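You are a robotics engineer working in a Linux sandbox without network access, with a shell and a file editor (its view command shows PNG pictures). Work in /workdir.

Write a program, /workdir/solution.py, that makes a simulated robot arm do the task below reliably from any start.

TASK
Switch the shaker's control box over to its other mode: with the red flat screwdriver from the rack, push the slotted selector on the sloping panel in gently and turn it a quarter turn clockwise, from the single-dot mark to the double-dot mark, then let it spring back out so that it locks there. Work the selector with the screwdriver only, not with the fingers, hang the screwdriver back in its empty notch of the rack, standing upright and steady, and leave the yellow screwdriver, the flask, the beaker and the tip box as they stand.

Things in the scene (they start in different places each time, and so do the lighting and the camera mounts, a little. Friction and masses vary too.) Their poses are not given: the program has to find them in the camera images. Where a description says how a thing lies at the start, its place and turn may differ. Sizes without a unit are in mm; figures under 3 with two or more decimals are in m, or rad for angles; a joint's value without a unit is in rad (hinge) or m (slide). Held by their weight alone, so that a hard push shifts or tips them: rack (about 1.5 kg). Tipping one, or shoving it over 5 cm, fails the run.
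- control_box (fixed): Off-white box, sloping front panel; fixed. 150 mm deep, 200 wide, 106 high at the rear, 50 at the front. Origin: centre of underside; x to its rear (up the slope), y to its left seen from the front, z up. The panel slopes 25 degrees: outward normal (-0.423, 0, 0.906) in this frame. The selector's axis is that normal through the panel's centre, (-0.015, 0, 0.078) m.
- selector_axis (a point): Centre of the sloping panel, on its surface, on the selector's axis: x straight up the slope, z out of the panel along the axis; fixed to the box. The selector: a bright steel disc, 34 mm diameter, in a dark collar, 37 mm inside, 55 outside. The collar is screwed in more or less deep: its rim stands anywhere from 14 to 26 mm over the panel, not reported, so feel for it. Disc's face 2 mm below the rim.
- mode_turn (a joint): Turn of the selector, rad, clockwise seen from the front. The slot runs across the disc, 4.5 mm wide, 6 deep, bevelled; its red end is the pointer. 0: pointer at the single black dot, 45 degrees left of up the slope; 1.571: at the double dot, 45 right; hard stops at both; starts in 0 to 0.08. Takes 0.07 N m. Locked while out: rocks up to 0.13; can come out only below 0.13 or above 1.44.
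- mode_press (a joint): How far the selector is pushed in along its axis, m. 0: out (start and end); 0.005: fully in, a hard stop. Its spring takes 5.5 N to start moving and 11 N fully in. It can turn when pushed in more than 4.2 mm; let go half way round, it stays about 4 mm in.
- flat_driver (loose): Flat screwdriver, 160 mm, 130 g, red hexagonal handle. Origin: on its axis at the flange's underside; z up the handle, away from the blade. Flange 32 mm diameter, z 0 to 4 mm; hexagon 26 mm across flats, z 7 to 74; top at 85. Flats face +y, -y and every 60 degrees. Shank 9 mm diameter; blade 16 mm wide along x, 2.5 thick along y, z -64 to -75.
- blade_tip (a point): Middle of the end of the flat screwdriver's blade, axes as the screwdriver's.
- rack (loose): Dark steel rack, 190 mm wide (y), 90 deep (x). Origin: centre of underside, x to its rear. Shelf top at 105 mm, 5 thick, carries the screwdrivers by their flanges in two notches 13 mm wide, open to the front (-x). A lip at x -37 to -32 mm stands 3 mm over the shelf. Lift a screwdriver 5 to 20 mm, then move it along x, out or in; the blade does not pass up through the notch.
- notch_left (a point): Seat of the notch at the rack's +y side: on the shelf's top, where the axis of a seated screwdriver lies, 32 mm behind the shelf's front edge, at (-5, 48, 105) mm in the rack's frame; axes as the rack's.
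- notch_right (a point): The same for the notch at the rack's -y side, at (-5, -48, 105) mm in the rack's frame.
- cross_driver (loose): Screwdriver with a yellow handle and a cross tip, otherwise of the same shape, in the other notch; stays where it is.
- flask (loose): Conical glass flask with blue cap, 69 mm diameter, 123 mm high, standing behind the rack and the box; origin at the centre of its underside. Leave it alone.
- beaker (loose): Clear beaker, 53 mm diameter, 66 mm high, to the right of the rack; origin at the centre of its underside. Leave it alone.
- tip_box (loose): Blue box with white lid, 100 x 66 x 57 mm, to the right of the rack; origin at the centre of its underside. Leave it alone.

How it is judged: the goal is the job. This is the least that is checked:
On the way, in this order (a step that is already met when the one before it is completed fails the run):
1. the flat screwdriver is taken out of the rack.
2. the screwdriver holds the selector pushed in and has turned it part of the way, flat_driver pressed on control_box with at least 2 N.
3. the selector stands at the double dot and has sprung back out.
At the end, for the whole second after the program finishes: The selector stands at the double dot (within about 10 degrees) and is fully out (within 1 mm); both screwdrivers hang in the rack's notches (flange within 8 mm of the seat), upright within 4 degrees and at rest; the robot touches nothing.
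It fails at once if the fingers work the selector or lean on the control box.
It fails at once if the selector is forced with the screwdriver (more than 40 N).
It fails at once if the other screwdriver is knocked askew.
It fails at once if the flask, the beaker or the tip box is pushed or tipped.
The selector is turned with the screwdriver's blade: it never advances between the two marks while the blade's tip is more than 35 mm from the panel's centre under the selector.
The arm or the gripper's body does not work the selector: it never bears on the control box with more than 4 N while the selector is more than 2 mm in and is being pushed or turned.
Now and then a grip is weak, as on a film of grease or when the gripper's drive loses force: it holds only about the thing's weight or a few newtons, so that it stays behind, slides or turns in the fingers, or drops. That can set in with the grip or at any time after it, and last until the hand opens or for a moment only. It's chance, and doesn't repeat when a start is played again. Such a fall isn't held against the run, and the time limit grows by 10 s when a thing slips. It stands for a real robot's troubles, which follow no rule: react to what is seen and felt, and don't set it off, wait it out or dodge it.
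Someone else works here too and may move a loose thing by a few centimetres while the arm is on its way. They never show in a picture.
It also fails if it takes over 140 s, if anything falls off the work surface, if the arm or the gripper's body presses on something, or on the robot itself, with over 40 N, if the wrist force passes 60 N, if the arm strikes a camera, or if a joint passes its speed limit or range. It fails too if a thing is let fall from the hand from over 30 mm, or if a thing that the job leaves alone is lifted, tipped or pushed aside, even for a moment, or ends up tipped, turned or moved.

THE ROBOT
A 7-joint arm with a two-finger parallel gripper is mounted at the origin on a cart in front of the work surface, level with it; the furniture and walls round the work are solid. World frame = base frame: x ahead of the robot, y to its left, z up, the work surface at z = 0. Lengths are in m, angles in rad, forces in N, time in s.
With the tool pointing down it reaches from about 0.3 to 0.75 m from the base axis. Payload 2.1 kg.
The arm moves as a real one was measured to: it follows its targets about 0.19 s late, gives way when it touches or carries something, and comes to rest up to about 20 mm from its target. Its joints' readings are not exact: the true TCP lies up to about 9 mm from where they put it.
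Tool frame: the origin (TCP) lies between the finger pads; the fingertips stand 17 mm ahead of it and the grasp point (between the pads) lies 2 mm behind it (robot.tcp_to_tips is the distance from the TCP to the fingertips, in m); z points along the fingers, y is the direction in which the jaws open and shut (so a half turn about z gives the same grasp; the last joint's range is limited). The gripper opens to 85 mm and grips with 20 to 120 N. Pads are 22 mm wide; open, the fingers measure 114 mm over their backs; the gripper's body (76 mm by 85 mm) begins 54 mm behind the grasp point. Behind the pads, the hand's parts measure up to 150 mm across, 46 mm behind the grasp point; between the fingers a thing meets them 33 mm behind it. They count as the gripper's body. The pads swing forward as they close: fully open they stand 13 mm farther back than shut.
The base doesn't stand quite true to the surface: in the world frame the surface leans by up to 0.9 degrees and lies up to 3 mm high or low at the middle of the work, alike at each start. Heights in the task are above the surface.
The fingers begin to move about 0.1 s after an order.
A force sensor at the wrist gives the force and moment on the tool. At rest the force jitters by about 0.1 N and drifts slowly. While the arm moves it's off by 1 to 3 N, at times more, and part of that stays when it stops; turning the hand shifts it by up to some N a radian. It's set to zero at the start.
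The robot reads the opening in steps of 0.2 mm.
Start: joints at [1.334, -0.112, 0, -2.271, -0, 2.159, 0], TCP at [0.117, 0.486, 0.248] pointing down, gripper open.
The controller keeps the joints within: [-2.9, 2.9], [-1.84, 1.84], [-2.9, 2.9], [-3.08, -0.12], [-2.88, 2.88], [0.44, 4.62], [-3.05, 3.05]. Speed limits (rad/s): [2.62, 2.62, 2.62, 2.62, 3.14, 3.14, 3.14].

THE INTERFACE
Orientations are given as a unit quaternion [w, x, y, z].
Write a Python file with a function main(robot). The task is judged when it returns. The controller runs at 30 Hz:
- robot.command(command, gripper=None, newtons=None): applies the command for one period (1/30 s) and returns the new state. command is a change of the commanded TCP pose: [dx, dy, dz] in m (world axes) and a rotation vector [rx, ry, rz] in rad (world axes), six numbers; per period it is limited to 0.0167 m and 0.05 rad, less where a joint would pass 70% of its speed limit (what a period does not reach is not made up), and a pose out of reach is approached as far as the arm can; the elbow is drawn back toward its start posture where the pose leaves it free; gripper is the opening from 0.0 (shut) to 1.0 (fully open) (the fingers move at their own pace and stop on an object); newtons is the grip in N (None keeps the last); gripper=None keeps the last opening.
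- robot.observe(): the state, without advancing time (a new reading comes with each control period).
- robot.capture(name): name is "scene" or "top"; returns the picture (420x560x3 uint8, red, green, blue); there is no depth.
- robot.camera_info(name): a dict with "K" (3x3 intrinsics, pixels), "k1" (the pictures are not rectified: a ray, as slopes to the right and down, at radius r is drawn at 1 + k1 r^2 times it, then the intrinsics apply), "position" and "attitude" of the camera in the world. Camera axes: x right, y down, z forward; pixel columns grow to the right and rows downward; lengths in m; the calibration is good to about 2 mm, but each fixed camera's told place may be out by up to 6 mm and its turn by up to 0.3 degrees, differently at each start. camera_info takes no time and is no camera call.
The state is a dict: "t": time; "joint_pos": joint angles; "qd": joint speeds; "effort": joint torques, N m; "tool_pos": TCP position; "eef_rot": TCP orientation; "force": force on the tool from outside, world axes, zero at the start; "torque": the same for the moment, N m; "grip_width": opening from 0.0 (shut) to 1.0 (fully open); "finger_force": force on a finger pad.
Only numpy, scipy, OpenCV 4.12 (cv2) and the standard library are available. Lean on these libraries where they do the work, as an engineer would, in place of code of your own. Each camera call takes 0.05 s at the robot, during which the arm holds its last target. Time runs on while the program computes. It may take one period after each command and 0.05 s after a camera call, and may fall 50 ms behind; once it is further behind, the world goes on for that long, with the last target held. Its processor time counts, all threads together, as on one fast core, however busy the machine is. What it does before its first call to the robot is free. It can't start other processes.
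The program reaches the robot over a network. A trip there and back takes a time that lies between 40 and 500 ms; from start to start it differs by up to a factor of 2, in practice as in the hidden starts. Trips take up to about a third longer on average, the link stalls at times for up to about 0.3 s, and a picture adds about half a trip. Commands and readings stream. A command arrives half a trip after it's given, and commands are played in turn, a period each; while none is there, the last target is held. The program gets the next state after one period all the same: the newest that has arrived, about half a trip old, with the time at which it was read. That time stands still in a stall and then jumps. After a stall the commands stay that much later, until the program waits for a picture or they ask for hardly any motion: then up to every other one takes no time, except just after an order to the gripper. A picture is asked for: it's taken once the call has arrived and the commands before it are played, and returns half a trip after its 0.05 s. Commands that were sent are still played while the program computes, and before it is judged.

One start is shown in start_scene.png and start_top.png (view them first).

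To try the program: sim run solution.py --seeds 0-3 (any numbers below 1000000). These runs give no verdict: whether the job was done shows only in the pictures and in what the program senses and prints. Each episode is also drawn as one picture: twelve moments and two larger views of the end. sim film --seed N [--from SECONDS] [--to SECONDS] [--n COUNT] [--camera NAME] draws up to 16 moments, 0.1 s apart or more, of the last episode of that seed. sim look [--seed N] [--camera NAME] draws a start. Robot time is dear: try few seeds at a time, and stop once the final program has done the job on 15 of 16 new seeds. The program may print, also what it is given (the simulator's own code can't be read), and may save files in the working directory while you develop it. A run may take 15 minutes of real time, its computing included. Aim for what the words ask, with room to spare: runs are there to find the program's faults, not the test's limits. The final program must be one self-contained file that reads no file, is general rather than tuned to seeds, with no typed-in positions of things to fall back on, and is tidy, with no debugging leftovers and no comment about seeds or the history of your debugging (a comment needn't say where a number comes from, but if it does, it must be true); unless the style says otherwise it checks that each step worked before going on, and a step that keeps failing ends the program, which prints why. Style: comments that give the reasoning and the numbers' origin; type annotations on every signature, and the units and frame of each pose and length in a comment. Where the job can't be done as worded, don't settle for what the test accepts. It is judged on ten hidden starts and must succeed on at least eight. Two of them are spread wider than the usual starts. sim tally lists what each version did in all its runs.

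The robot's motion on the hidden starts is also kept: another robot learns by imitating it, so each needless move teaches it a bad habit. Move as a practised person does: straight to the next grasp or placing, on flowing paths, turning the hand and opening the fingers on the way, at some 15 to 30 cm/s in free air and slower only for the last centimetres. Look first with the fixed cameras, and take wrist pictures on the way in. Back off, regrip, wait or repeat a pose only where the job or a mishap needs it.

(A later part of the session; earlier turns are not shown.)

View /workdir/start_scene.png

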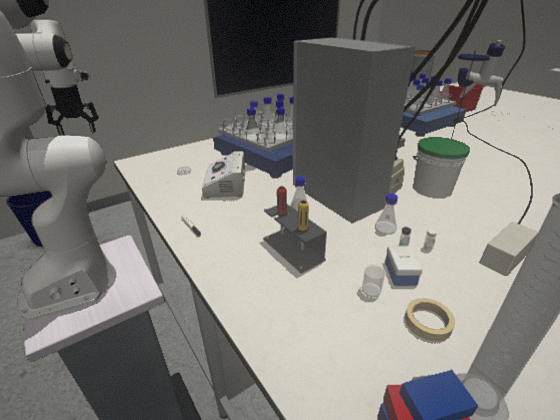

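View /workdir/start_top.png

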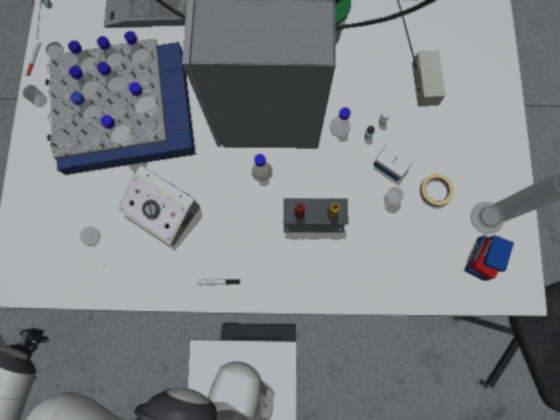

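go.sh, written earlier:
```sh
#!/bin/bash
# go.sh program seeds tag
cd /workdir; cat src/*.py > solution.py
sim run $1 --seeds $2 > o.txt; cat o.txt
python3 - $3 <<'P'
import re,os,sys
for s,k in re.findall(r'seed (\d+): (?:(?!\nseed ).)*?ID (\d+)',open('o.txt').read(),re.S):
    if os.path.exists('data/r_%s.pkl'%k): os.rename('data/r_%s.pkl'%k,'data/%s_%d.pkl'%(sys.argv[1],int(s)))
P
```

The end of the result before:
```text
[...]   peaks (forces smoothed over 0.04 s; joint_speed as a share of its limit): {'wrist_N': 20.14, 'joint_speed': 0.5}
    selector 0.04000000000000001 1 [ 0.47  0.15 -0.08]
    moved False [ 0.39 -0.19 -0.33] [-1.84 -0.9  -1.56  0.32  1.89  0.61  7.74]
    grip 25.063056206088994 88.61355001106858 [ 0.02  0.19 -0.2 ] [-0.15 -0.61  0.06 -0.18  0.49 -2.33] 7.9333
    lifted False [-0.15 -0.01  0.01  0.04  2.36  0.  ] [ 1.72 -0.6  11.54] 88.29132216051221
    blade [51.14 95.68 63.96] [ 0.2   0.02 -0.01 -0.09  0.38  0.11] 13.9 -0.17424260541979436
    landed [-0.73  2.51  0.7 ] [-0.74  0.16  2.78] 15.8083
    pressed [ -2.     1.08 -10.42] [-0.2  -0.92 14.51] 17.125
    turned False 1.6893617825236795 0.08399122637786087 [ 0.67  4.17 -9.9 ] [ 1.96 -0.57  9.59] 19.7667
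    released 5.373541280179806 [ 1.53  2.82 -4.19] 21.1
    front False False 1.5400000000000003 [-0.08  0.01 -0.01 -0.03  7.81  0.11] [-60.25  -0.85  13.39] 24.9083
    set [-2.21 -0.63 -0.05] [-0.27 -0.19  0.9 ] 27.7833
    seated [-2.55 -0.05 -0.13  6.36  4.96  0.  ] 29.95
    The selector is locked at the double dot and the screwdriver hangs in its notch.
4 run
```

```bash
cd /workdir; cat > dev/calib3.py <<'E'
from lib import *
from pv import pics
from solution import lathe,block
from scipy.optimize import least_squares
import copy
names='rc zc bx by bz pz wi wo wc wh pin ex ez hx hz dy dz'.split()
th=np.array([37.5,-112,16,35,-85,-72,19.5,9,13.5,13.5,5.8,31.5,-3.8,18,-6.5,0,0]); th0=th.copy()
def gs(opening,th):
    g=dict(zip(names,th*1e-3))
    swing=np.arccos((opening/2-0.0055)/0.0575)-0.872; turn=np.array([[np.cos(swing),-np.sin(swing)],[np.sin(swing),np.cos(swing)]])
    ir,orr=np.array([0.0132,-0.0847]),np.array([0.0306,-0.0907]); wrist=ir+turn@(0.037,0.044)+(g['dy'],g['dz']); elbow=orr+turn@(g['ex'],g['ez']); heel=wrist+(g['hx'],g['hz'])
    bars=[(ir,wrist,g['wi']),(orr,elbow,g['wo']),(elbow,heel,g['wc']),(heel,wrist,g['wh'])]; pin=lathe((g['pin'],0),sides=8)[:,:2]
    f=[np.array([(x,*(e+c)) for x in (-h,h) for e in ends for c in pin]) for *ends,h in bars]
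    return [lathe((g['rc'],-.156),(g['rc'],g['zc'])),np.vstack([block((-g['bx'],g['bx']),(-g['by'],g['by']),(-.112,g['bz'])),block((-g['bx'],g['bx']),(-.019,.019),(g['pz'],))])]+f+[s*(1,-1,1) for s in f]
PS=[]
for f in sys.argv[1:]:
    P=pics(f); s=S.Scene(); s.survey(P[0],P[1])
    for p in P[2:]:
        if p.name=='scene':
            if p.scene.held is not None: s.held=p.scene.held; s.belief.reset(S.DRIVER,p.scene.state[S.DRIVER],.001)
            else: s.seat_driver()
            t=copy.deepcopy(s.belief); t.reset(S.JOINT_ERROR,S.JOINT_OFFSET,[.003]*6+[.0001]); sg=s.hand_sighting(p,4); S.absorb(t,[sg],2); PS.append((p,t.mean,sg.screens))
print(len(PS))
for it in range(4):
    H=np.eye(len(th))/3**2; G=(th-th0)/3**2; rs=[]; yaw=[]
    for k,(p,x,scr) in enumerate(PS):
        sh=S.Shape(lambda x:S.hand_pose(x,p.joints),gs(p.opening,th),'dark',.2); pads=[S.carry(sh.place(x),q) for q in S.gripper_solids(p.opening)[6::5]]
        o=S.trace(p,x,sh,scr+pads); e,c=S.find_edges(p,o,np.zeros(2)); T=sh.place(x)
        def res(th,d=(0,0),a=0):
            out=[]
            for so in gs(p.opening,th):
                cc=p.project(x,S.carry(T@S.spin(a),so))[0]+d; st,_,n=S.hull_sides(cc); out.append(np.max(e@n.T-np.sum(cc[st]*n,1),1))
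            return np.min(out,0)
        r=res(th); w=c/(1+(r/.4)**2); Jt=np.array([res(th+.1*u)-r for u in np.eye(len(th))]).T/.1; Jx=-o.normals
        A=Jx.T@(w[:,None]*Jx)+np.eye(2)*.1; B=Jx.T@(w[:,None]*Jt); H+=Jt.T@(w[:,None]*Jt)-B.T@np.linalg.solve(A,B); G+=Jt.T@(w*r)-B.T@np.linalg.solve(A,Jx.T@(w*r))
        rs.append(np.mean(np.minimum(np.abs(r),1)[c>.5])); Ja=np.c_[Jx,(res(th,a=.005)-r)/.005]; yaw.append(-np.linalg.solve(Ja.T@(w[:,None]*Ja)+1e-6*np.eye(3),Ja.T@(w*r))[2])
    th=th-1.3*np.linalg.solve(H,G); print({n:round(float(v),1) for n,v in zip(names,th)},np.mean(rs),np.median(yaw),np.std(yaw))
E
export OMP_NUM_THREADS=1; python3 dev/calib3.py t3_13 t3_14 t4_4 t5_5 t5_6 t5_7 t5_8 t5_9 t5_11 t5_12
```

```text
60
{'rc': 37.5, 'zc': -113.4, 'bx': 14.7, 'by': 34.9, 'bz': -84.5, 'pz': -67.3, 'wi': 18.5, 'wo': 8.1, 'wc': 12.8, 'wh': 13.2, 'pin': 5.9, 'ex': 31.4, 'ez': -3.9, 'hx': 18.0, 'hz': -5.9, 'dy': 0.0, 'dz': -0.8} 0.44468539069275986 0.0007276017469819195 0.012162710537617659
{'rc': 37.5, 'zc': -113.9, 'bx': 13.9, 'by': 35.0, 'bz': -84.3, 'pz': -63.9, 'wi': 18.0, 'wo': 7.6, 'wc': 12.7, 'wh': 12.7, 'pin': 6.0, 'ex': 31.3, 'ez': -4.0, 'hx': 18.0, 'hz': -5.7, 'dy': 0.1, 'dz': -1.3} 0.39313685486680977 0.00014316509729383028 0.0057111754596656855
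{'rc': 37.5, 'zc': -114.0, 'bx': 13.4, 'by': 35.1, 'bz': -84.5, 'pz': -61.4, 'wi': 17.7, 'wo': 7.2, 'wc': 12.7, 'wh': 12.4, 'pin': 6.0, 'ex': 31.2, 'ez': -4.1, 'hx': 18.0, 'hz': -5.4, 'dy': 0.1, 'dz': -1.7} 0.3865739806454628 0.0004917208755207645 0.0042458254729794325
{'rc': 37.5, 'zc': -114.1, 'bx': 13.0, 'by': 35.2, 'bz': -84.5, 'pz': -59.6, 'wi': 17.5, 'wo': 7.0, 'wc': 12.6, 'wh': 11.7, 'pin': 6.0, 'ex': 31.2, 'ez': -4.0, 'hx': 17.9, 'hz': -5.1, 'dy': 0.1, 'dz': -1.9} 0.3820722819153584 0.0008893076867965078 0.004146064632465811
```

```bash
cd /workdir; python3 - <<'E'
import sys; sys.path.insert(0,'dev'); from ed import *
between('src/a_head.py','def gripper_solids(','# The edge of the dark cap','''def gripper_solids(opening: float) -> list[Array]:
    """The black body and linkages and, last, the two grey pads, at a pad gap of opening (m); m, tool frame.

    The layout is a Robotiq 2F-85's, its sizes fitted to the pictures.
    """
    swing = np.arccos((opening / 2 - 0.0055) / 0.0575) - 0.872  # rad from fully open
    turn = np.array([[np.cos(swing), -np.sin(swing)], [np.sin(swing), np.cos(swing)]])
    inner_root, outer_root = np.array([0.0132, -0.0862]), np.array([0.0306, -0.0907])  # (y, z)
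    knuckle = inner_root + turn @ (0.037, 0.044)
    elbow = outer_root + turn @ (0.0313, -0.004)
    heel = knuckle + (0.018, -0.0054)
    bars = [(inner_root, knuckle, 0.0177), (outer_root, elbow, 0.0072), (elbow, heel, 0.0127),
            (heel, knuckle, 0.0124)]  # ends, and half width along x
    pin = lathe((0.006, 0), sides=8)[:, :2]
    links = [np.array([(x, *(end + corner)) for x in (-half, half) for end in ends for corner in pin])
             for *ends, half in bars]
    pad = block((-0.011, 0.011), (opening / 2, opening / 2 + 0.0075), (knuckle[1] + 0.008, knuckle[1] + 0.046))
    body = [lathe((0.0375, -0.156), (0.0375, -0.114)),
            np.vstack([block((-0.0135, 0.0135), (-0.035, 0.035), (-0.112, -0.085)),
                       block((-0.0135, 0.0135), (-0.019, 0.019), (-0.070,))])]
    return body + [solid * (1, side, 1) for solid in (*links, pad) for side in (1, -1)]


''')
edit('src/b_vision.py','''        shape = Shape(hand, gripper_solids(picture.opening, pads=False), "dark", inset=0.3)
        return Sighting(picture, [shape], self.screens(picture, "hand"), reach)''','''        solids = gripper_solids(picture.opening)
        pads = [carry(hand(self.state), pad) for pad in solids[-2:]]
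        return Sighting(picture, [Shape(hand, solids[:-2], "dark", DARK_INSET)], self.screens(picture, "hand") + pads, reach)''',
'RACK_SOLIDS, "dark", inset=0.19)  # inset measured','RACK_SOLIDS, "dark", DARK_INSET)','BOX_SHAPES = [','DARK_INSET = 0.2  # pixels by which a large dark thing looks smaller than it is (measured)\nBOX_SHAPES = [',
'[0.0025] * 6 + [0.004]','0.002')
edit('dev/calib2.py',"s.belief.reset(S.SURFACE,0,(.0003,.001,.001)); s.belief.mean+=mean(th)","s.belief.reset(S.SURFACE,0,(.0003,.001,.001)); s.belief.mean[12:19]=0; s.belief.mean+=mean(th)",
"for p in P[2:]: S.absorb(s.belief,[s.hand_sighting(p,7)],2)","""def hs(p,r):
            q=s.hand_sighting(p,r)
            if hasattr(p,'scene') and p.scene.held is not None and p.name=='scene': q.screens=q.screens+[S.carry(S.hand_pose(s.state,p.joints)@p.scene.held,np.vstack([S.HANDLE,S.HANDLE+(0,0,.007)]))]
            return q
        for p in P[2:]: S.absorb(s.belief,[hs(p,7)],2)""","q=s.hand_sighting(p,0); sh=","q=hs(p,0); sh=","range(4)","range(3)")
E
export OMP_NUM_THREADS=1; J=20 C=2 python3 dev/calib2.py t3_13 t3_14 t2_1 t2_2 t4_4 t5_5 t5_6 t5_7 t5_8 t5_9 t5_10 t5_11 t5_12
```

```text
[   0.04   -1.13  -71.85   35.28   33.36 -218.46    2.95   -0.21] [  4.55  -0.33  -5.61  -5.87  29.84  -8.89 -17.74] [ 0.67 -1.2  -2.23 -0.85  1.35 -0.14  0.27  1.77  1.2   1.51  0.64 -0.18] [ 1.03  2.06 -3.29] 0.2727625247412827
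[   0.05   -1.12  -71.78   35.29   33.36 -218.98    2.84   -0.12] [  4.3   -0.46  -5.17  -6.15  29.77  -8.5  -17.78] [ 0.7  -1.23 -2.26 -0.84  1.27 -0.27  0.11  1.82  1.2   1.51  0.76 -0.34] [ 1.07  1.89 -3.3 ] 0.26132162182825786
[   0.04   -1.13  -71.77   35.3    33.36 -219.3     2.8    -0.08] [  4.11  -0.37  -5.06  -6.11  29.7   -8.42 -17.79] [ 0.69 -1.19 -2.29 -0.82  1.31 -0.25  0.06  1.84  1.18  1.54  0.83 -0.31] [ 1.06  1.88 -3.3 ] 0.25923543938678645
[[  5.   -0.9  -3.9  -6.1  29.5  -9.2 -17.5  -7.4   2.9  -3.3  14.7  27.    5.6   1.3  -2.2  -5.8   1.3   0.6   1.8  -2.2   4.    2.7   2.8  -1.8   0.9]
 [  4.1  -1.1  -4.9  -5.4  29.2  -9.5 -17.7  -6.7   2.1  -3.   15.   26.6   3.9   2.9  -3.1  -3.2  -2.6   1.7  -0.4   0.7   5.1   4.1   0.   -0.1   0. ]
 [  4.4  -0.6  -7.   -5.2  28.7  -9.  -17.4  -3.4  -3.8  -4.9  -4.   25.3  -8.1   3.1  -0.1  -1.7  -0.2   0.    0.3   0.4   3.1   3.   -0.4   2.5   1.5]
 [  5.6   0.1  -4.9  -5.5  28.4  -9.  -17.3  -4.5  -2.9  -5.3  -5.5  25.   -4.7   3.8  -1.   -0.1  -3.2   1.   -0.8   5.    1.2   1.4   2.5   1.6   3.4]
 [  4.9   0.5  -4.5  -5.   30.1  -8.9 -19.6  -2.9   6.1  -3.1  27.1   7.    3.2  -3.1  -3.8  -3.5  -2.    2.   -2.5   2.1   0.1  -0.1   4.5   3.   -1.4]
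 [  4.6   0.1  -4.7  -4.5  28.8  -9.3 -19.1  -3.3   5.6  -2.9  26.3   8.6   2.2   2.3  -3.6  -4.1  -3.    2.8  -0.7  -0.1   4.9   4.    0.2   0.3  -0.2]
 [  3.9  -0.7  -5.5  -8.1  30.2  -7.5 -17.5  -3.9   6.1  -4.3  29.3   7.6  -1.4   0.2   0.4   1.6   0.9   4.    1.5   0.9  -1.9  -2.4   2.7   0.5  -3.7]
 [  4.4   0.5  -5.4  -5.6  31.2  -8.7 -16.6  -1.1   6.3  -3.4  28.6  -2.6  -1.6  -1.6  -0.8  -6.    0.5   2.5   0.3  -0.9   1.5  -2.7   2.2   1.   -3.5]
 [  4.7  -1.7  -4.7  -7.6  29.9  -7.  -16.7  -3.7   6.2  -3.5  27.9   7.8  -0.4   0.8   0.5  -1.   -1.9   0.1   0.1  -0.5   1.7   5.6   0.6  -1.4   2.4]
 [  4.2  -2.1  -4.8  -7.6  29.   -7.2 -17.   -5.1   4.9  -3.4  25.1  13.8  -0.1   2.   -2.2  -2.8   0.9  -0.1  -3.8  -1.5   0.1   3.   -1.    0.9   3.7]
 [  4.6   0.3  -4.2  -6.9  29.6  -8.2 -20.3  -0.3   7.4  -3.9  28.8  -1.7   8.7  -4.2  -0.7  -5.   -0.2   1.1   1.4  -2.7   2.6   2.8   2.8  -0.   -3. ]
 [  4.4   1.6  -4.2  -5.1  28.8  -8.9 -19.3  -1.6   6.6  -3.9  27.4   3.2   5.9   0.3  -0.3  -1.6  -3.    4.5  -2.2   0.3   6.8  -1.    0.3   1.2  -2.5]
 [  2.2  -0.6  -7.1  -6.6  32.9  -8.8 -14.9  -4.1   3.6  -3.4  29.4   7.9  -8.6   2.2   2.3  -4.   -3.   -1.3  -1.6  -0.4   2.5  -0.4   2.2   2.8  -1.6]
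 [  4.5  -0.   -5.3  -6.5  29.4  -8.6 -18.9  -2.7   6.2  -3.8  28.4   3.7   0.9   1.9  -4.1  -0.2   0.6   2.3   0.5  -1.6  -1.3  -0.3   4.8   0.8   0.9]
 [  2.8  -1.4  -6.4  -7.1  30.2  -7.8 -17.2  -4.1   5.4  -3.8  29.8   8.   -2.9   0.1  -2.6  -1.9   1.2  -0.3   1.5   2.4   0.8   1.    0.6   1.1  -2.6]]
[ 0.81  0.93  0.95  1.06  1.11  0.76  1.35  1.82  3.27  0.65 11.4   9.76  4.82  2.21  1.78  2.12  1.72  1.6   1.6   1.9   2.35  2.39  1.71  1.32  2.38]
[0.22 0.25 0.23 0.07 0.05 3.34 0.13 0.24 1.74 0.96 1.38 0.86 1.39 1.13 1.62 1.02 0.85 0.9  0.81 1.11 0.98 0.92 0.96 0.84 0.92 0.85 1.2  0.48 0.68 0.95]
```

```bash
cd /workdir && wc -l src/*.py && cat src/a_head.py src/b_vision.py
```

```bash
cd /workdir && cat src/c_arm.py
```

```bash
cd /workdir && cat src/d_job.py
```

```bash
cd /workdir && cat dev/go.sh dev/harness.py dev/t2.py dev/ed.py dev/bias.py dev/endv.py; sim tally
```

```text
  195 src/a_head.py
  642 src/b_vision.py
  281 src/c_arm.py
  572 src/d_job.py
 1690 total
"""Switch the shaker's control box to its other mode with the red flat screwdriver.

Conventions: lengths in m, angles in rad, forces in N, moments in N m, times in s, picture
places in pixels. A pose is a 4x4 matrix taking a thing's own frame to the world frame unless
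its comment names another parent. Numbers marked (task) come from the task's description;
(measured) ones were fitted to pictures and logs of this cell.
"""
from __future__ import annotations

from collections import deque
from dataclasses import dataclass
from typing import Any, Callable, Sequence

import cv2
import numpy as np
from scipy.spatial.transform import Rotation

Array = np.ndarray
Placer = Callable[[Array], Array]  # the estimator's state -> a pose in the world


class Failure(Exception):
    """A step kept failing; the message says which."""


class Mishap(Exception):
    """A step went wrong in a way that a fresh look and another try may put right."""


# ---------------------------------------------------------------- geometry

# These take stacks as well as single values, so that a Jacobian costs one call.

def vector(*parts: Any) -> Array:
    """Numbers, or stacks of them, joined along a last axis."""
    return np.stack(np.broadcast_arrays(*parts), -1)


def pose(xyz: Any = (0, 0, 0), rotvec: Any = (0, 0, 0)) -> Array:
    """Pose with origin xyz (m) and rotation vector rotvec (rad), both in the parent frame."""
    turn = Rotation.from_rotvec(np.array(rotvec, float)).as_matrix()
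    out = np.zeros(np.broadcast_shapes(np.shape(xyz), np.shape(rotvec))[:-1] + (4, 4))
    out[..., :3, :3], out[..., :3, 3], out[..., 3, 3] = turn, xyz, 1
    return out


def spin(angle: Any) -> Array:
    """Pose turned by angle (rad) about the parent's z."""
    return pose(rotvec=np.multiply.outer(angle, (0, 0, 1)))


def inverse(frame: Array) -> Array:
    return np.linalg.inv(frame)


def carry(frame: Array, points: Any) -> Array:
    """Points (m) given in a frame, expressed in that frame's parent."""
    origin = frame[..., None, :3, 3] if np.ndim(points) > 1 else frame[..., :3, 3]
    return np.asarray(points) @ np.swapaxes(frame[..., :3, :3], -1, -2) + origin


def gap(goal: Array, start: Array) -> Array:
    """Shift (m) and rotation vector (rad) from one pose to another, in their parent's axes."""
    turn = Rotation.from_matrix(goal[:3, :3] @ start[:3, :3].T).as_rotvec()
    return np.concatenate([goal[:3, 3] - start[:3, 3], turn])


def displaced(start: Array, change: Array) -> Array:
    """The pose whose gap from start is change (m, rad, parent's axes)."""
    out = pose(start[:3, 3] + change[:3], change[3:])
    out[:3, :3] = out[:3, :3] @ start[:3, :3]
    return out


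def wrap(angle: float, period: float = 2 * np.pi) -> float:
    return (angle + period / 2) % period - period / 2


def heading(direction: Array) -> float:
    """Angle (rad) of a direction about the z of the frame it is given in."""
    return float(np.arctan2(direction[1], direction[0]))


def lathe(*rings: tuple[float, float], at: tuple[float, float] = (0, 0), sides: int = 20) -> Array:
    """Corners (m) of a convex solid of (radius, z) rings about the z-parallel through at."""
    angle = np.arange(sides) * 2 * np.pi / sides
    return np.vstack([np.c_[at[0] + r * np.cos(angle), at[1] + r * np.sin(angle), np.full(sides, z)]
                      for r, z in rings])


def block(xs: Sequence[float], ys: Sequence[float], zs: Sequence[float]) -> Array:
    """Corners (m) of an axis-aligned block."""
    return np.array([(x, y, z) for x in xs for y in ys for z in zs], float)


# ---------------------------------------------------------------- the robot's build

# Franka arm, modified Denavit-Hartenberg rows (a in m, d in m, alpha in rad); with the TCP
# 0.2634 m along the last link's z they reproduce the reported tool pose (measured).
LINKS = [pose((a, 0, 0), (alpha, 0, 0)) @ pose((0, 0, d)) for a, d, alpha in [
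    (0, 0.333, 0), (0, 0, -np.pi / 2), (0, 0.316, np.pi / 2), (0.0825, 0, np.pi / 2),
    (-0.0825, 0.384, -np.pi / 2), (0, 0, np.pi / 2), (0.088, 0, np.pi / 2)]]
TOOL = pose((0, 0, 0.2634))  # in the last link's frame
START_JOINTS = np.array([1.334, -0.112, 0, -2.271, 0, 2.159, 0])  # rad (task)
JOINT_RANGE = np.array([(-2.9, 2.9), (-1.84, 1.84), (-2.9, 2.9), (-3.08, -0.12), (-2.88, 2.88),
                        (0.44, 4.62), (-3.05, 3.05)])  # rad (task)
# True angle less reading (rad, measured); the estimator refines it in every run.
JOINT_OFFSET = np.array([0.0062, -0.0005, -0.0069, -0.0041, 0.0302, -0.0105, -0.0172])
FULL_OPENING = 0.085  # m (task)


def link_poses(joints: Array) -> list[Array]:
    """World poses of the seven links and, last, of the tool, for joint angles in rad."""
    turns = spin(np.ravel(joints)).reshape(np.shape(joints) + (4, 4))
    frame, out = np.eye(4), []
    for index, link in enumerate(LINKS):
        frame = frame @ link @ turns[..., index, :, :]
        out.append(frame)
    return out + [frame @ TOOL]


def tool_and_jacobian(joints: Array) -> tuple[Array, Array]:
    """The tool's world pose and its 6x7 Jacobian (m/rad, then rad/rad, world axes)."""
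    frames = np.array(link_poses(joints))
    axes, levers = frames[:7, :3, 2], frames[7, :3, 3] - frames[:7, :3, 3]
    return frames[7], np.vstack([np.cross(axes, levers).T, axes.T])


def gripper_solids(opening: float) -> list[Array]:
    """The black body and linkages and, last, the two grey pads, at a pad gap of opening (m); m, tool frame.

    The layout is a Robotiq 2F-85's, its sizes fitted to the pictures.
    """
    swing = np.arccos((opening / 2 - 0.0055) / 0.0575) - 0.872  # rad from fully open
    turn = np.array([[np.cos(swing), -np.sin(swing)], [np.sin(swing), np.cos(swing)]])
    inner_root, outer_root = np.array([0.0132, -0.0862]), np.array([0.0306, -0.0907])  # (y, z)
    knuckle = inner_root + turn @ (0.037, 0.044)
    elbow = outer_root + turn @ (0.0313, -0.004)
    heel = knuckle + (0.018, -0.0054)
    bars = [(inner_root, knuckle, 0.0177), (outer_root, elbow, 0.0072), (elbow, heel, 0.0127),
            (heel, knuckle, 0.0124)]  # ends, and half width along x
    pin = lathe((0.006, 0), sides=8)[:, :2]
    links = [np.array([(x, *(end + corner)) for x in (-half, half) for end in ends for corner in pin])
             for *ends, half in bars]
    pad = block((-0.011, 0.011), (opening / 2, opening / 2 + 0.0075), (knuckle[1] + 0.008, knuckle[1] + 0.046))
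    body = [lathe((0.0375, -0.156), (0.0375, -0.114)),
            np.vstack([block((-0.0135, 0.0135), (-0.035, 0.035), (-0.112, -0.085)),
                       block((-0.0135, 0.0135), (-0.019, 0.019), (-0.070,))])]
    return body + [solid * (1, side, 1) for solid in (*links, pad) for side in (1, -1)]


# The edge of the dark cap on top of the wrist, in the last link's frame at joint 7 = 0 (m, measured).
WRIST_CAP = carry(pose((0, -0.0011, -0.0719), (0, -0.217, 0)), lathe((1, 0), sides=32) * (0.0352, 0.0334, 0))
# Generous hulls of the white wrist and of the grip that juts from it (m, tool frame).
WRIST_SOLIDS = [lathe((0.05, -0.34), (0.05, -0.158)), lathe((0.045, -0.205), (0.045, -0.17), at=(0.04, 0.04))]


def arm_solids(joints: Array) -> list[Array]:
    """Generous hulls of the arm's links (m, world): they only say what a picture cannot show."""
    frames = link_poses(joints)
    ball = lathe((0.6, -0.8), (1, 0), (0.6, 0.8), sides=8)
    forearm_bow = carry(frames[4], (0, 0.07, -0.03))
    spans = [(frames[1][:3, 3], frames[2][:3, 3], 0.11), (frames[2][:3, 3], frames[3][:3, 3], 0.11),
             (frames[3][:3, 3], forearm_bow, 0.085), (forearm_bow, frames[5][:3, 3], 0.075),
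             (frames[5][:3, 3], frames[6][:3, 3], 0.065)]
    return ([np.vstack([a + r * ball, b + r * ball]) for a, b, r in spans]
            + [carry(frames[7], solid) for solid in WRIST_SOLIDS])


# ---------------------------------------------------------------- the things' build

# Rack frame, m (task; the plates' thicknesses measured).
RACK_SOLIDS = [block((-0.045, 0.045), (-0.095, 0.095), (0, 0.008)),
               block((0.035, 0.040), (-0.095, 0.095), (0, 0.105)),
               block((-0.037, 0.040), (-0.095, 0.095), (0.100, 0.105)),
               block((-0.037, -0.032), (-0.095, 0.095), (0.100, 0.108))]
SEAT = np.array([-0.005, 0.048, 0.105])  # the left notch's; the right one's y is negated

# Screwdriver frame, m (task; the coloured part's rounded ends and the blade's flare measured).
HANDLE = lathe((0.0137, 0.0043), (0.0137, 0.073), (0.0118, 0.0785))
FLANGE = lathe((0.016, 0), (0.016, 0.004))
SHANK = lathe((0.0045, -0.050), (0.0045, 0), sides=12)
BLADE = np.vstack([lathe((0.0045, -0.046), sides=12),
                   block((-0.008, 0.008), (-0.00125, 0.00125), (-0.075, -0.064))])
BLADE_TIP = pose((0, 0, -0.075))

# The selector's frame in the box's frame (task): x up the slope, z out along the axis.
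PANEL = pose((-0.015, 0, 0.078), (0, -np.radians(25), 0))
# Selector frame, m (task; lamps and buttons measured). The disc's z counts from the rim.
COLLAR = lathe((0.0275, 0), (0.0275, 1), sides=28)
COLLAR_FOOT = 0.006  # below this height the collar is bright
DISC = lathe((0.0168, -0.002))
BUTTONS = [lathe((0.0072, 0), (0.0072, 0.003), at=(-0.020, y), sides=12) for y in (0.066, -0.066)]
GREEN_LAMP, ORANGE_LAMP = (lathe((0.0044, 0.003), (0.0044, 0.006), (0.002, 0.009), at=(0.0225, y), sides=12)
                           for y in (0.066, -0.066))


# ---------------------------------------------------------------- the estimator

# Cameras and joint readings are each off by more than the slot forgives, so their errors are
# estimated together with the things' poses, in one state vector (m and rad):
CAMERA_ERROR = {"scene": slice(0, 6), "top": slice(6, 12)}  # shift and turn, camera's axes
JOINT_ERROR = slice(12, 19)  # true angle less reading
SURFACE = slice(19, 22)  # height at the middle of the work; lean about world x and y
BOX = slice(22, 25)  # world x, y, yaw
RIM = slice(25, 26)  # the collar's height over the panel
RACK = slice(26, 29)  # world x, y, yaw
YELLOW = slice(29, 31)  # x, y off its seat, rack's axes
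DRIVER = slice(31, 37)  # the red screwdriver's shift and turn from where it is expected
STATE_SIZE = 37
WORK_MIDDLE = np.array([0.5, 0.0])  # m, world: half way through the arm's reach


class Belief:
    """Mean and covariance of the state: an iterated, outlier-proof Kalman filter."""

    def __init__(self) -> None:
        self.mean = np.zeros(STATE_SIZE)
        self.cov = np.eye(STATE_SIZE)
        for span in CAMERA_ERROR.values():  # half the limits that the task gives
            self.reset(span, 0, [0.003] * 3 + [0.0025] * 3)
        self.reset(JOINT_ERROR, JOINT_OFFSET, 0.002)
        self.reset(SURFACE, (0.0005, 0.003, -0.002), (0.0015, 0.004, 0.004))  # measured
        self.reset(RIM, 0.020, 0.004)
        self.reset(YELLOW, 0, 0.001)

    def reset(self, span: slice, mean: Any, spread: Any) -> None:
        """Forget a part of the state and start it anew with the given standard deviations."""
        self.mean[span] = mean
        self.cov[span, :] = self.cov[:, span] = 0
        self.loosen(span, spread)

    def loosen(self, span: slice, spread: Any) -> None:
        """Allow a part of the state to have changed by the given standard deviations."""
        index = np.arange(STATE_SIZE)[span]
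        self.cov[index, index] += np.square(spread)

    def copy(self) -> Belief:
        twin = Belief()
        twin.mean, twin.cov = self.mean.copy(), self.cov.copy()
        return twin

    def constrain(self, misfit: Callable[[Array], Array], spread: Any) -> None:
        """Take in a felt fact: misfit(state) is zero, within the given standard deviations."""
        error, slope = linearise(misfit, self.mean)
        noise = np.diag(np.broadcast_to(np.square(spread), error.shape))
        gain = self.cov @ slope.T @ np.linalg.inv(slope @ self.cov @ slope.T + noise)
        self.mean = self.mean - gain @ error
        self.cov = self.cov - gain @ slope @ self.cov


def linearise(function: Callable[[Array], Array], state: Array) -> tuple[Array, Array]:
    """Value and finite-difference Jacobian of a function that takes a stack of states."""
    values = function(state + 1e-5 * np.eye(len(state) + 1, len(state), -1))
    return values[0], (values[1:] - values[0]).T / 1e-5


def standing(state: Array, span: slice) -> Array:
    """World pose of the thing whose x, y and yaw are state[span], standing on the surface."""
    x, y, yaw = state[..., span].T
    height, lean_x, lean_y = state[..., SURFACE].T
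    z = height + lean_x * (y - WORK_MIDDLE[1]) - lean_y * (x - WORK_MIDDLE[0])
    return pose(vector(x, y, z), vector(lean_x, lean_y, 0)) @ spin(yaw)


def rack_pose(state: Array) -> Array:
    return standing(state, RACK)


def panel_pose(state: Array) -> Array:
    return standing(state, BOX) @ PANEL


def collar_pose(state: Array) -> Array:
    """Takes the collar, drawn 1 high, to the world, stretched from its foot up to the rim."""
    stretch = vector(1, 1, state[..., RIM.start] - COLLAR_FOOT, 1)
    return panel_pose(state) @ pose((0, 0, COLLAR_FOOT)) * stretch[..., None, :]


def rim_pose(state: Array) -> Array:
    return panel_pose(state) @ pose(state[..., RIM] * (0, 0, 1))


def face_pose(state: Array) -> Array:
    """World pose of the disc's face when it is out: x toward the single dot, z out along the axis."""
    return rim_pose(state) @ pose((0, 0, -0.002), (0, 0, np.pi / 4))


def hand_pose(state: Array, joints: Array) -> Array:
    """True world pose of the tool when the joints read as given (rad)."""
    return link_poses(joints + state[..., JOINT_ERROR])[-1]


# ---------------------------------------------------------------- pictures

class Picture:
    """One camera picture, with the arm's state at the moment it was taken."""

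    def __init__(self, name: str, info: dict, rgb: Array, joints: Array, opening: float) -> None:
        self.name, self.joints, self.opening = name, joints, opening  # rad; m
        self.matrix, self.k1 = np.asarray(info["K"]), float(info["k1"])
        turn = Rotation.from_quat(info["attitude"], scalar_first=True).as_rotvec()
        self.told = pose(info["position"], turn)  # the camera's world pose as reported
        red, green, blue = cv2.split(cv2.GaussianBlur(rgb.astype(np.float32), (3, 3), 0.5))
        light = (red + green + blue) / 3
        window = np.ones((7, 7), np.uint8)  # wider than the shank
        thin = np.maximum(cv2.morphologyEx(light, cv2.MORPH_BLACKHAT, window),
                          cv2.morphologyEx(light, cv2.MORPH_TOPHAT, window))
        # Each channel is high on the things it is named for. Colour differences are
        # zero on anything grey, so shadows do not show in them.
        self.channels = {"light": light, "dark": -light, "thin": thin,
                         "red": red - green - np.abs(green - blue), "yellow": green - blue, "orange": red - blue,
< truncated lines 318-615 >
...driver to hang in its notch, which leaves it 2 mm of play."""
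        self.held = self.lying = None
        self.belief.reset(DRIVER, 0, (0.0015, 0.001, 0.0002, 0.003, 0.003, 0.001))

    def survey(self, top: Picture, side_view: Picture) -> None:
        """Find the box and the rack, from above first, then in both pictures together."""
        self.backdrop = {"top": top, "scene": side_view}
        self.seat_driver()
        self.find_pair(top, BOX, ("green", "orange"), 1.7, carry(PANEL, (0.0225, 0, 0.006)), 0.132, BOX_SHAPES)
        self.side = self.find_pair(top, RACK, ("red", "yellow"), 4.5, SEAT * (1, 0, 1) + (0, 0, 0.06),
                                   2 * SEAT[1], [RACK_SHAPE])
        makers = (self.box_sighting, self.rack_sighting, self.handle_sighting, self.yellow_sighting)
        if min(absorb(self.belief, [make(top, 2) for make in makers], 2)[:2]) < 0.5:
            raise Failure("the control box or the rack is not recognised in the picture from above")
        absorb(self.belief, [make(side_view, 6) for make in makers])

    def flat_turn(self, picture: Picture) -> float:
        """Turn (rad, modulo 60 degrees) of the red screwdriver about its z from where it is expected.

        Each flat has a dark groove down its middle, from z 18 to 58 mm (measured).
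        """
        driver = self.driver_pose(self.state, picture.joints)
        view = heading(carry(inverse(driver), picture.camera(self.state)[:3, 3]))
        angles = np.radians(np.arange(-90, 90))  # round the handle from the side that faces the camera
        points = vector(0.0128 * np.cos(view + angles), 0.0128 * np.sin(view + angles),
                        np.linspace(0.022, 0.054, 12)[:, None])
        points = carry(driver, points.reshape(-1, 3))
        seen = ~hidden(picture, self.state, points, self.screens(picture, "rack", "red")).reshape(12, -1)
        redness = picture.sample("red", picture.project(self.state, points)[0]).reshape(12, -1)
        across = 0.0128 * np.sin(angles)
        used = (np.abs(across) < 0.0105) & seen.any(0)
        profile = ((redness * seen).sum(0) / np.maximum(seen.sum(0), 1))[used]
        across = across[used]
        turns = np.radians(np.arange(-30, 30))
        misfits = []
        for turn in turns:
            flats = turn + np.radians(np.arange(30, 390, 60)) - view
            facing = np.maximum(np.cos(flats), 0)
            grooves = np.exp(-0.5 * ((across[:, None] - 0.013 * np.sin(flats)) / 0.0018) ** 2) @ facing
            basis = np.c_[grooves, np.vander(across / 0.01, 3)]  # grooves on smooth shading
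            fit = np.linalg.lstsq(basis, profile, rcond=None)[0]
            misfits.append(np.sum((basis @ fit - profile) ** 2) if fit[0] < 0 else np.inf)
        return float(turns[np.argmin(misfits)])

    def blade_misfits(self, picture: Picture) -> Array:
        """How badly a picture fits the held blade lying as expected, or turned by 60 or 120 degrees.

        The hexagon fixes the blade's direction in the fingers only up to these three. Each
        silhouette is painted in plain grey over the backdrop, shaded as its surroundings are now.
        """
        driver = self.driver_pose(self.state, picture.joints)
        region = picture.project(self.state, carry(driver, lathe((0.009, -0.030), (0.009, -0.076))))[0]
        low, high = region.min(0).astype(int) - 5, region.max(0).astype(int) + 7
        pixels = np.stack(np.meshgrid(np.arange(low[0], high[0]), np.arange(low[1], high[1])), -1).astype(float)
        seen, before = picture.sample("light", pixels), self.backdrop[picture.name].sample("light", pixels) + 1
        shank = picture.project(self.state, carry(driver, SHANK))[0]
        unknown = np.minimum(outside(pixels, region), outside(pixels, shank)) < 1.3
        shade = cv2.inpaint(np.clip(seen / before * 160, 0, 255).astype(np.uint8), unknown.astype(np.uint8),
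                            2, cv2.INPAINT_NS) / 160
        judged = outside(pixels, region) < 1.3
        pixels, seen, behind = pixels[judged], seen[judged], (before * shade)[judged]
        ends = picture.project(self.state, carry(driver, [(0, 0, -0.046), (0, 0, -0.064)]))[0]
        flat = np.clip((pixels - ends[0]) @ (ends[1] - ends[0]) / np.sum((ends[1] - ends[0]) ** 2), 0, 1)
        steps = np.arange(-0.75, 0.76, 0.375)
        shifted = pixels + np.stack(np.meshgrid(steps, steps), -1).reshape(-1, 1, 2)
        misfits = []
        for turn in np.radians([0, 60, 120]):
            blade = picture.project(self.state, carry(driver @ spin(turn), BLADE))[0]
            cover = np.clip(0.5 - (np.minimum(outside(shifted, blade), outside(shifted, shank)) + 0.25) / 1.5, 0, 1)
            basis = vector(cover * flat, cover * (1 - flat))  # the flat and the round shine differently
            rest = seen - (1 - cover) * behind
            left = rest - (basis @ (np.linalg.pinv(basis) @ rest[..., None]))[..., 0]
            misfits.append(np.log1p((left / 12) ** 2).sum(1).min())
        return np.array(misfits)

    def search_rack(self, pictures: Sequence[Picture]) -> Array:
        """The rack's x, y (m) and yaw (rad), up to 70 mm and 0.42 rad from the last, that best meets the edges."""
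        shifts, turns = np.arange(-14, 15) * 0.005, np.arange(-6, 7) * 0.07
        changes = np.stack(np.meshgrid(shifts, shifts, turns), -1).reshape(-1, 3)
        trials = np.tile(self.state, (len(changes), 1))
        trials[:, RACK] += changes
        moves = rack_pose(trials) @ inverse(rack_pose(self.state))
        score = -20 * np.linalg.norm(changes * (1, 1, 0.1), axis=1)  # among equals, the least move
        for picture in pictures:
            for shape in (RACK_SHAPE, Shape(self.yellow_pose, [HANDLE], "yellow")):
                outline = trace(picture, self.state, shape, [])
                points, across = carry(shape.place(self.state), outline.points[::5]), 1.3 * outline.normals[::5]
                pixels = picture.project(self.state, carry(moves, points))[0]
                steps = picture.sample(shape.channel, pixels - across) - picture.sample(shape.channel, pixels + across)
                free = np.ones(picture.channels["light"].shape, np.float32)  # 0 where the robot is
                for screen in self.screens(picture, "rack", "yellow", "red"):
                    corners = picture.project(self.state, screen)[0].astype(np.int32)
                    cv2.fillConvexPoly(free, cv2.convexHull(corners), 0)
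                shown = cv2.remap(free, pixels.astype(np.float32), None, cv2.INTER_NEAREST)
                weight = 1 if shape is RACK_SHAPE else 2  # a yellow edge is seldom anything else
                score += weight * np.sum(shown * (np.tanh(steps / EDGE_CONTRAST) - 0.4), 1)
        return trials[np.argmax(score), RACK]

    def follow_rack(self, pictures: Sequence[Picture]) -> bool:
        """Update the rack from new pictures, the side view last; returns whether it has been moved."""
        def sightings(reach: int) -> list[Sighting]:
            return [make(picture, reach) for picture in pictures for make in (self.yellow_sighting, self.rack_sighting)]

        before = self.belief.copy()
        self.belief.loosen(RACK, (0.005, 0.005, 0.05))
        if absorb(self.belief, sightings(1), 2)[-1] < 0.8:
            self.belief = before.copy()
            self.belief.mean[RACK] = self.search_rack(pictures)
            self.belief.loosen(RACK, (0.01, 0.01, 0.1))
            if absorb(self.belief, sightings(1))[-1] < 0.4:
                self.belief = before
                raise Mishap("the rack is not recognised")
        change = self.state[RACK] - before.mean[RACK]
        moved = np.linalg.norm(change[:2]) > 0.002 or abs(change[2]) > 0.025
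        if not moved:  # what was seen and felt of it before still holds
            self.belief = before
            absorb(self.belief, sightings(0), 1)
        return bool(moved)

    def follow_hand(self, pictures: Sequence[Picture]) -> None:
        """Update the joints' errors from new pictures."""
        absorb(self.belief, [self.hand_sighting(picture, 4) for picture in pictures], 2)

    def steel_seen(self, picture: Picture, driver: Array) -> Array:
        """How far (grey levels) a thin new line stands out where the shank of a screwdriver would be.

        driver is a world pose or a stack of them.
        """
        pixels = picture.project(self.state, carry(driver, vector(0, 0, np.linspace(-0.015, -0.060, 10))))[0]
        along = pixels[..., -1:, :] - pixels[..., :1, :]
        beside = 3 * along[..., ::-1] * (1, -1) / (np.linalg.norm(along, axis=-1, keepdims=True) + 1e-6)
        left, middle, right = (picture.sample("light", place) - self.backdrop[picture.name].sample("light", place)
                               for place in (pixels - beside, pixels, pixels + beside))
        return np.minimum(np.maximum(np.minimum(left, right) - middle, middle - np.maximum(left, right)), 40).mean(-1)

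    def follow_held(self, side_view: Picture, suspect: bool) -> bool:
        """Update the screwdriver's pose in the hand; returns whether it has slipped there.

        Between flat pads it can only slide in the tool's x and z and swing about its y. If the
        grip is suspect, the pose known before is given up even when no slip shows.
        """
        def sightings(reach: int) -> list[Sighting]:
            return [self.handle_sighting(side_view, reach), self.shank_sighting(side_view, reach)]

        before = self.belief.copy()
        trials = np.tile(self.state, (24 * 61, 1))
        slide, swing = (grid.ravel() for grid in np.meshgrid(np.arange(-5, 19) * 0.0025, np.arange(-30, 31) * 0.04))
        axis = -self.held[:3, 2]  # toward the tip
        trials[:, DRIVER] = np.c_[carry(pose(rotvec=vector(0, swing, 0)), axis) * slide[:, None], vector(0, swing, 0)]
        trials[:, DRIVER.start] += self.state[DRIVER.start]
        drivers = self.driver_pose(trials, side_view.joints)
        red = side_view.sample("red", side_view.project(
            self.state, carry(drivers, vector(0, 0, [0.012, 0.018, 0.024, -0.012, -0.018])))[0])
        score = np.clip(red, 0, 50) @ (1, 1, 1, -1, -1) / 3 + self.steel_seen(side_view, drivers)
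        # Seen edge on, a swing hardly shows: then the least change is the likeliest.
        best = np.argmax(score - 15 * np.abs(swing - self.state[DRIVER][4]) - 200 * np.abs(slide))
        self.belief.reset(DRIVER, trials[best, DRIVER], (0.003, 0.0003, 0.005, 0.003, 0.05, 0.005))
        handle_fit, shank_fit = absorb(self.belief, sightings(1))
        if handle_fit < 0.3:
            self.belief = before
            raise Mishap("the red handle is not seen between the fingers")
        ends = [(0, 0, 0), (0, 0, -0.060)]
        old, new = (side_view.project(state, carry(self.driver_pose(state, side_view.joints), ends))[0]
                    for state in (before.mean, self.state))
        at_flange, at_blade = np.linalg.norm(new - old, axis=1)  # pixels, each about 3 mm
        slipped = at_flange > 1.2 or (at_blade > 1.8 and shank_fit > 0.6)
        if not slipped and not suspect:
            self.belief = before
            absorb(self.belief, sightings(1), 2)
        return bool(slipped)

    def hangs_in_notch(self, side_view: Picture) -> bool:
        """Look for the red screwdriver in or near its notch, upright or not, and update its pose."""
        self.seat_driver()
        self.belief.loosen(DRIVER, (0.005, 0.001, 0.001, 0.03, 0.1, 0))
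        absorb(self.belief, [self.handle_sighting(side_view, 6)])
        return absorb(self.belief.copy(), [self.handle_sighting(side_view, 0)], 1)[0] > 0.5

    def find_fallen(self, top: Picture, side_view: Picture) -> bool:
        """Look for the red screwdriver where the first picture from above showed nothing red."""
        fresh = top.channels["red"] - np.maximum(self.backdrop["top"].channels["red"], 0) > 15
        count, labels, sizes, _ = cv2.connectedComponentsWithStats(fresh.astype(np.uint8))
        if count < 2 or sizes[1:, cv2.CC_STAT_AREA].max() < 110:  # the whole handle covers some 200 pixels
            return False
        pixels = np.argwhere(labels == 1 + np.argmax(sizes[1:, cv2.CC_STAT_AREA]))[:, ::-1]
        # It may lie on something: the side view tells how high.
        heights = np.arange(0.014, 0.13, 0.006)
        red = [side_view.sample("red", side_view.project(self.state, top.locate(self.state, pixels, z))[0]).mean()
               for z in heights]
        points = top.locate(self.state, pixels, heights[np.argmax(red - 150 * heights)])
        middle = points.mean(0)
        yaw = heading(np.linalg.svd(points - middle, full_matrices=False)[2][0])
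        ways = np.array([pose(middle, (0, 0, yaw + flip)) @ pose(rotvec=(0, np.pi / 2, 0)) @ pose((0, 0, -0.042))
                         for flip in (0, np.pi)])
        self.held, self.lying = None, ways[np.argmax(self.steel_seen(top, ways))]
        self.belief.reset(DRIVER, 0, (0.006, 0.006, 0.006, 0.1, 0.1, 0.001))
        return absorb(self.belief, [make(picture, 2) for make in (self.handle_sighting, self.shank_sighting)
                                    for picture in (top, side_view)])[0] > 0.5

    def selector_turn(self, top: Picture) -> float | None:
        """The selector's turn (rad) from its dark slot and red pointer; None if they are hidden."""
        face = face_pose(self.state)
        if hidden(top, self.state, carry(face, lathe((0.012, 0), sides=8)), self.screens(top)).any():
            return None
        turns = np.arange(-0.1, 1.68, 0.02)

        def along_slot(channel: str, xs: Array, y: float) -> Array:
            points = carry(face @ spin(-turns), vector(xs, y, 0))
            return top.sample(channel, top.project(self.state, points)[0]).mean(1)

        xs = np.linspace(-0.013, 0.013, 14)
        slot = (along_slot("light", xs, 0.004) + along_slot("light", xs, -0.004)) / 2 - along_slot("light", xs, 0)
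        pointer = along_slot("red", np.array([0.011, 0.014]), 0)
        return float(np.clip(turns[np.argmax(slot + 0.2 * pointer)], 0, np.pi / 2))

    def clearance(self, points: Array) -> float:
        """Least distance (m) from world points to the box, the rack, the yellow handle and the flasks."""
        top = self.backdrop["top"]
        caps = top.locate(self.state, top.spots("blue", 4.5, 14), 0.115) * (1, 1, 0)
        blocks = [(rack_pose(self.state), (0.045, 0.095, 0.108)), (self.yellow_pose(self.state), (0.016, 0.016, 0.085)),
                  *((pose(cap), (0.035, 0.035, 0.123)) for cap in caps),
                  (standing(self.state, BOX), (0.075, 0.100, 0.106))]  # half sizes and heights (task)
        gaps = []
        for frame, size in blocks:
            local = carry(inverse(frame), points)
            gaps.append(np.max(np.c_[np.abs(local[:, :2]), local[:, 2]] - size, 1))
        gaps[-1] = np.maximum(gaps[-1], carry(inverse(rim_pose(self.state)), points)[:, 2])  # the box's slope
        return float(np.min(gaps))
```

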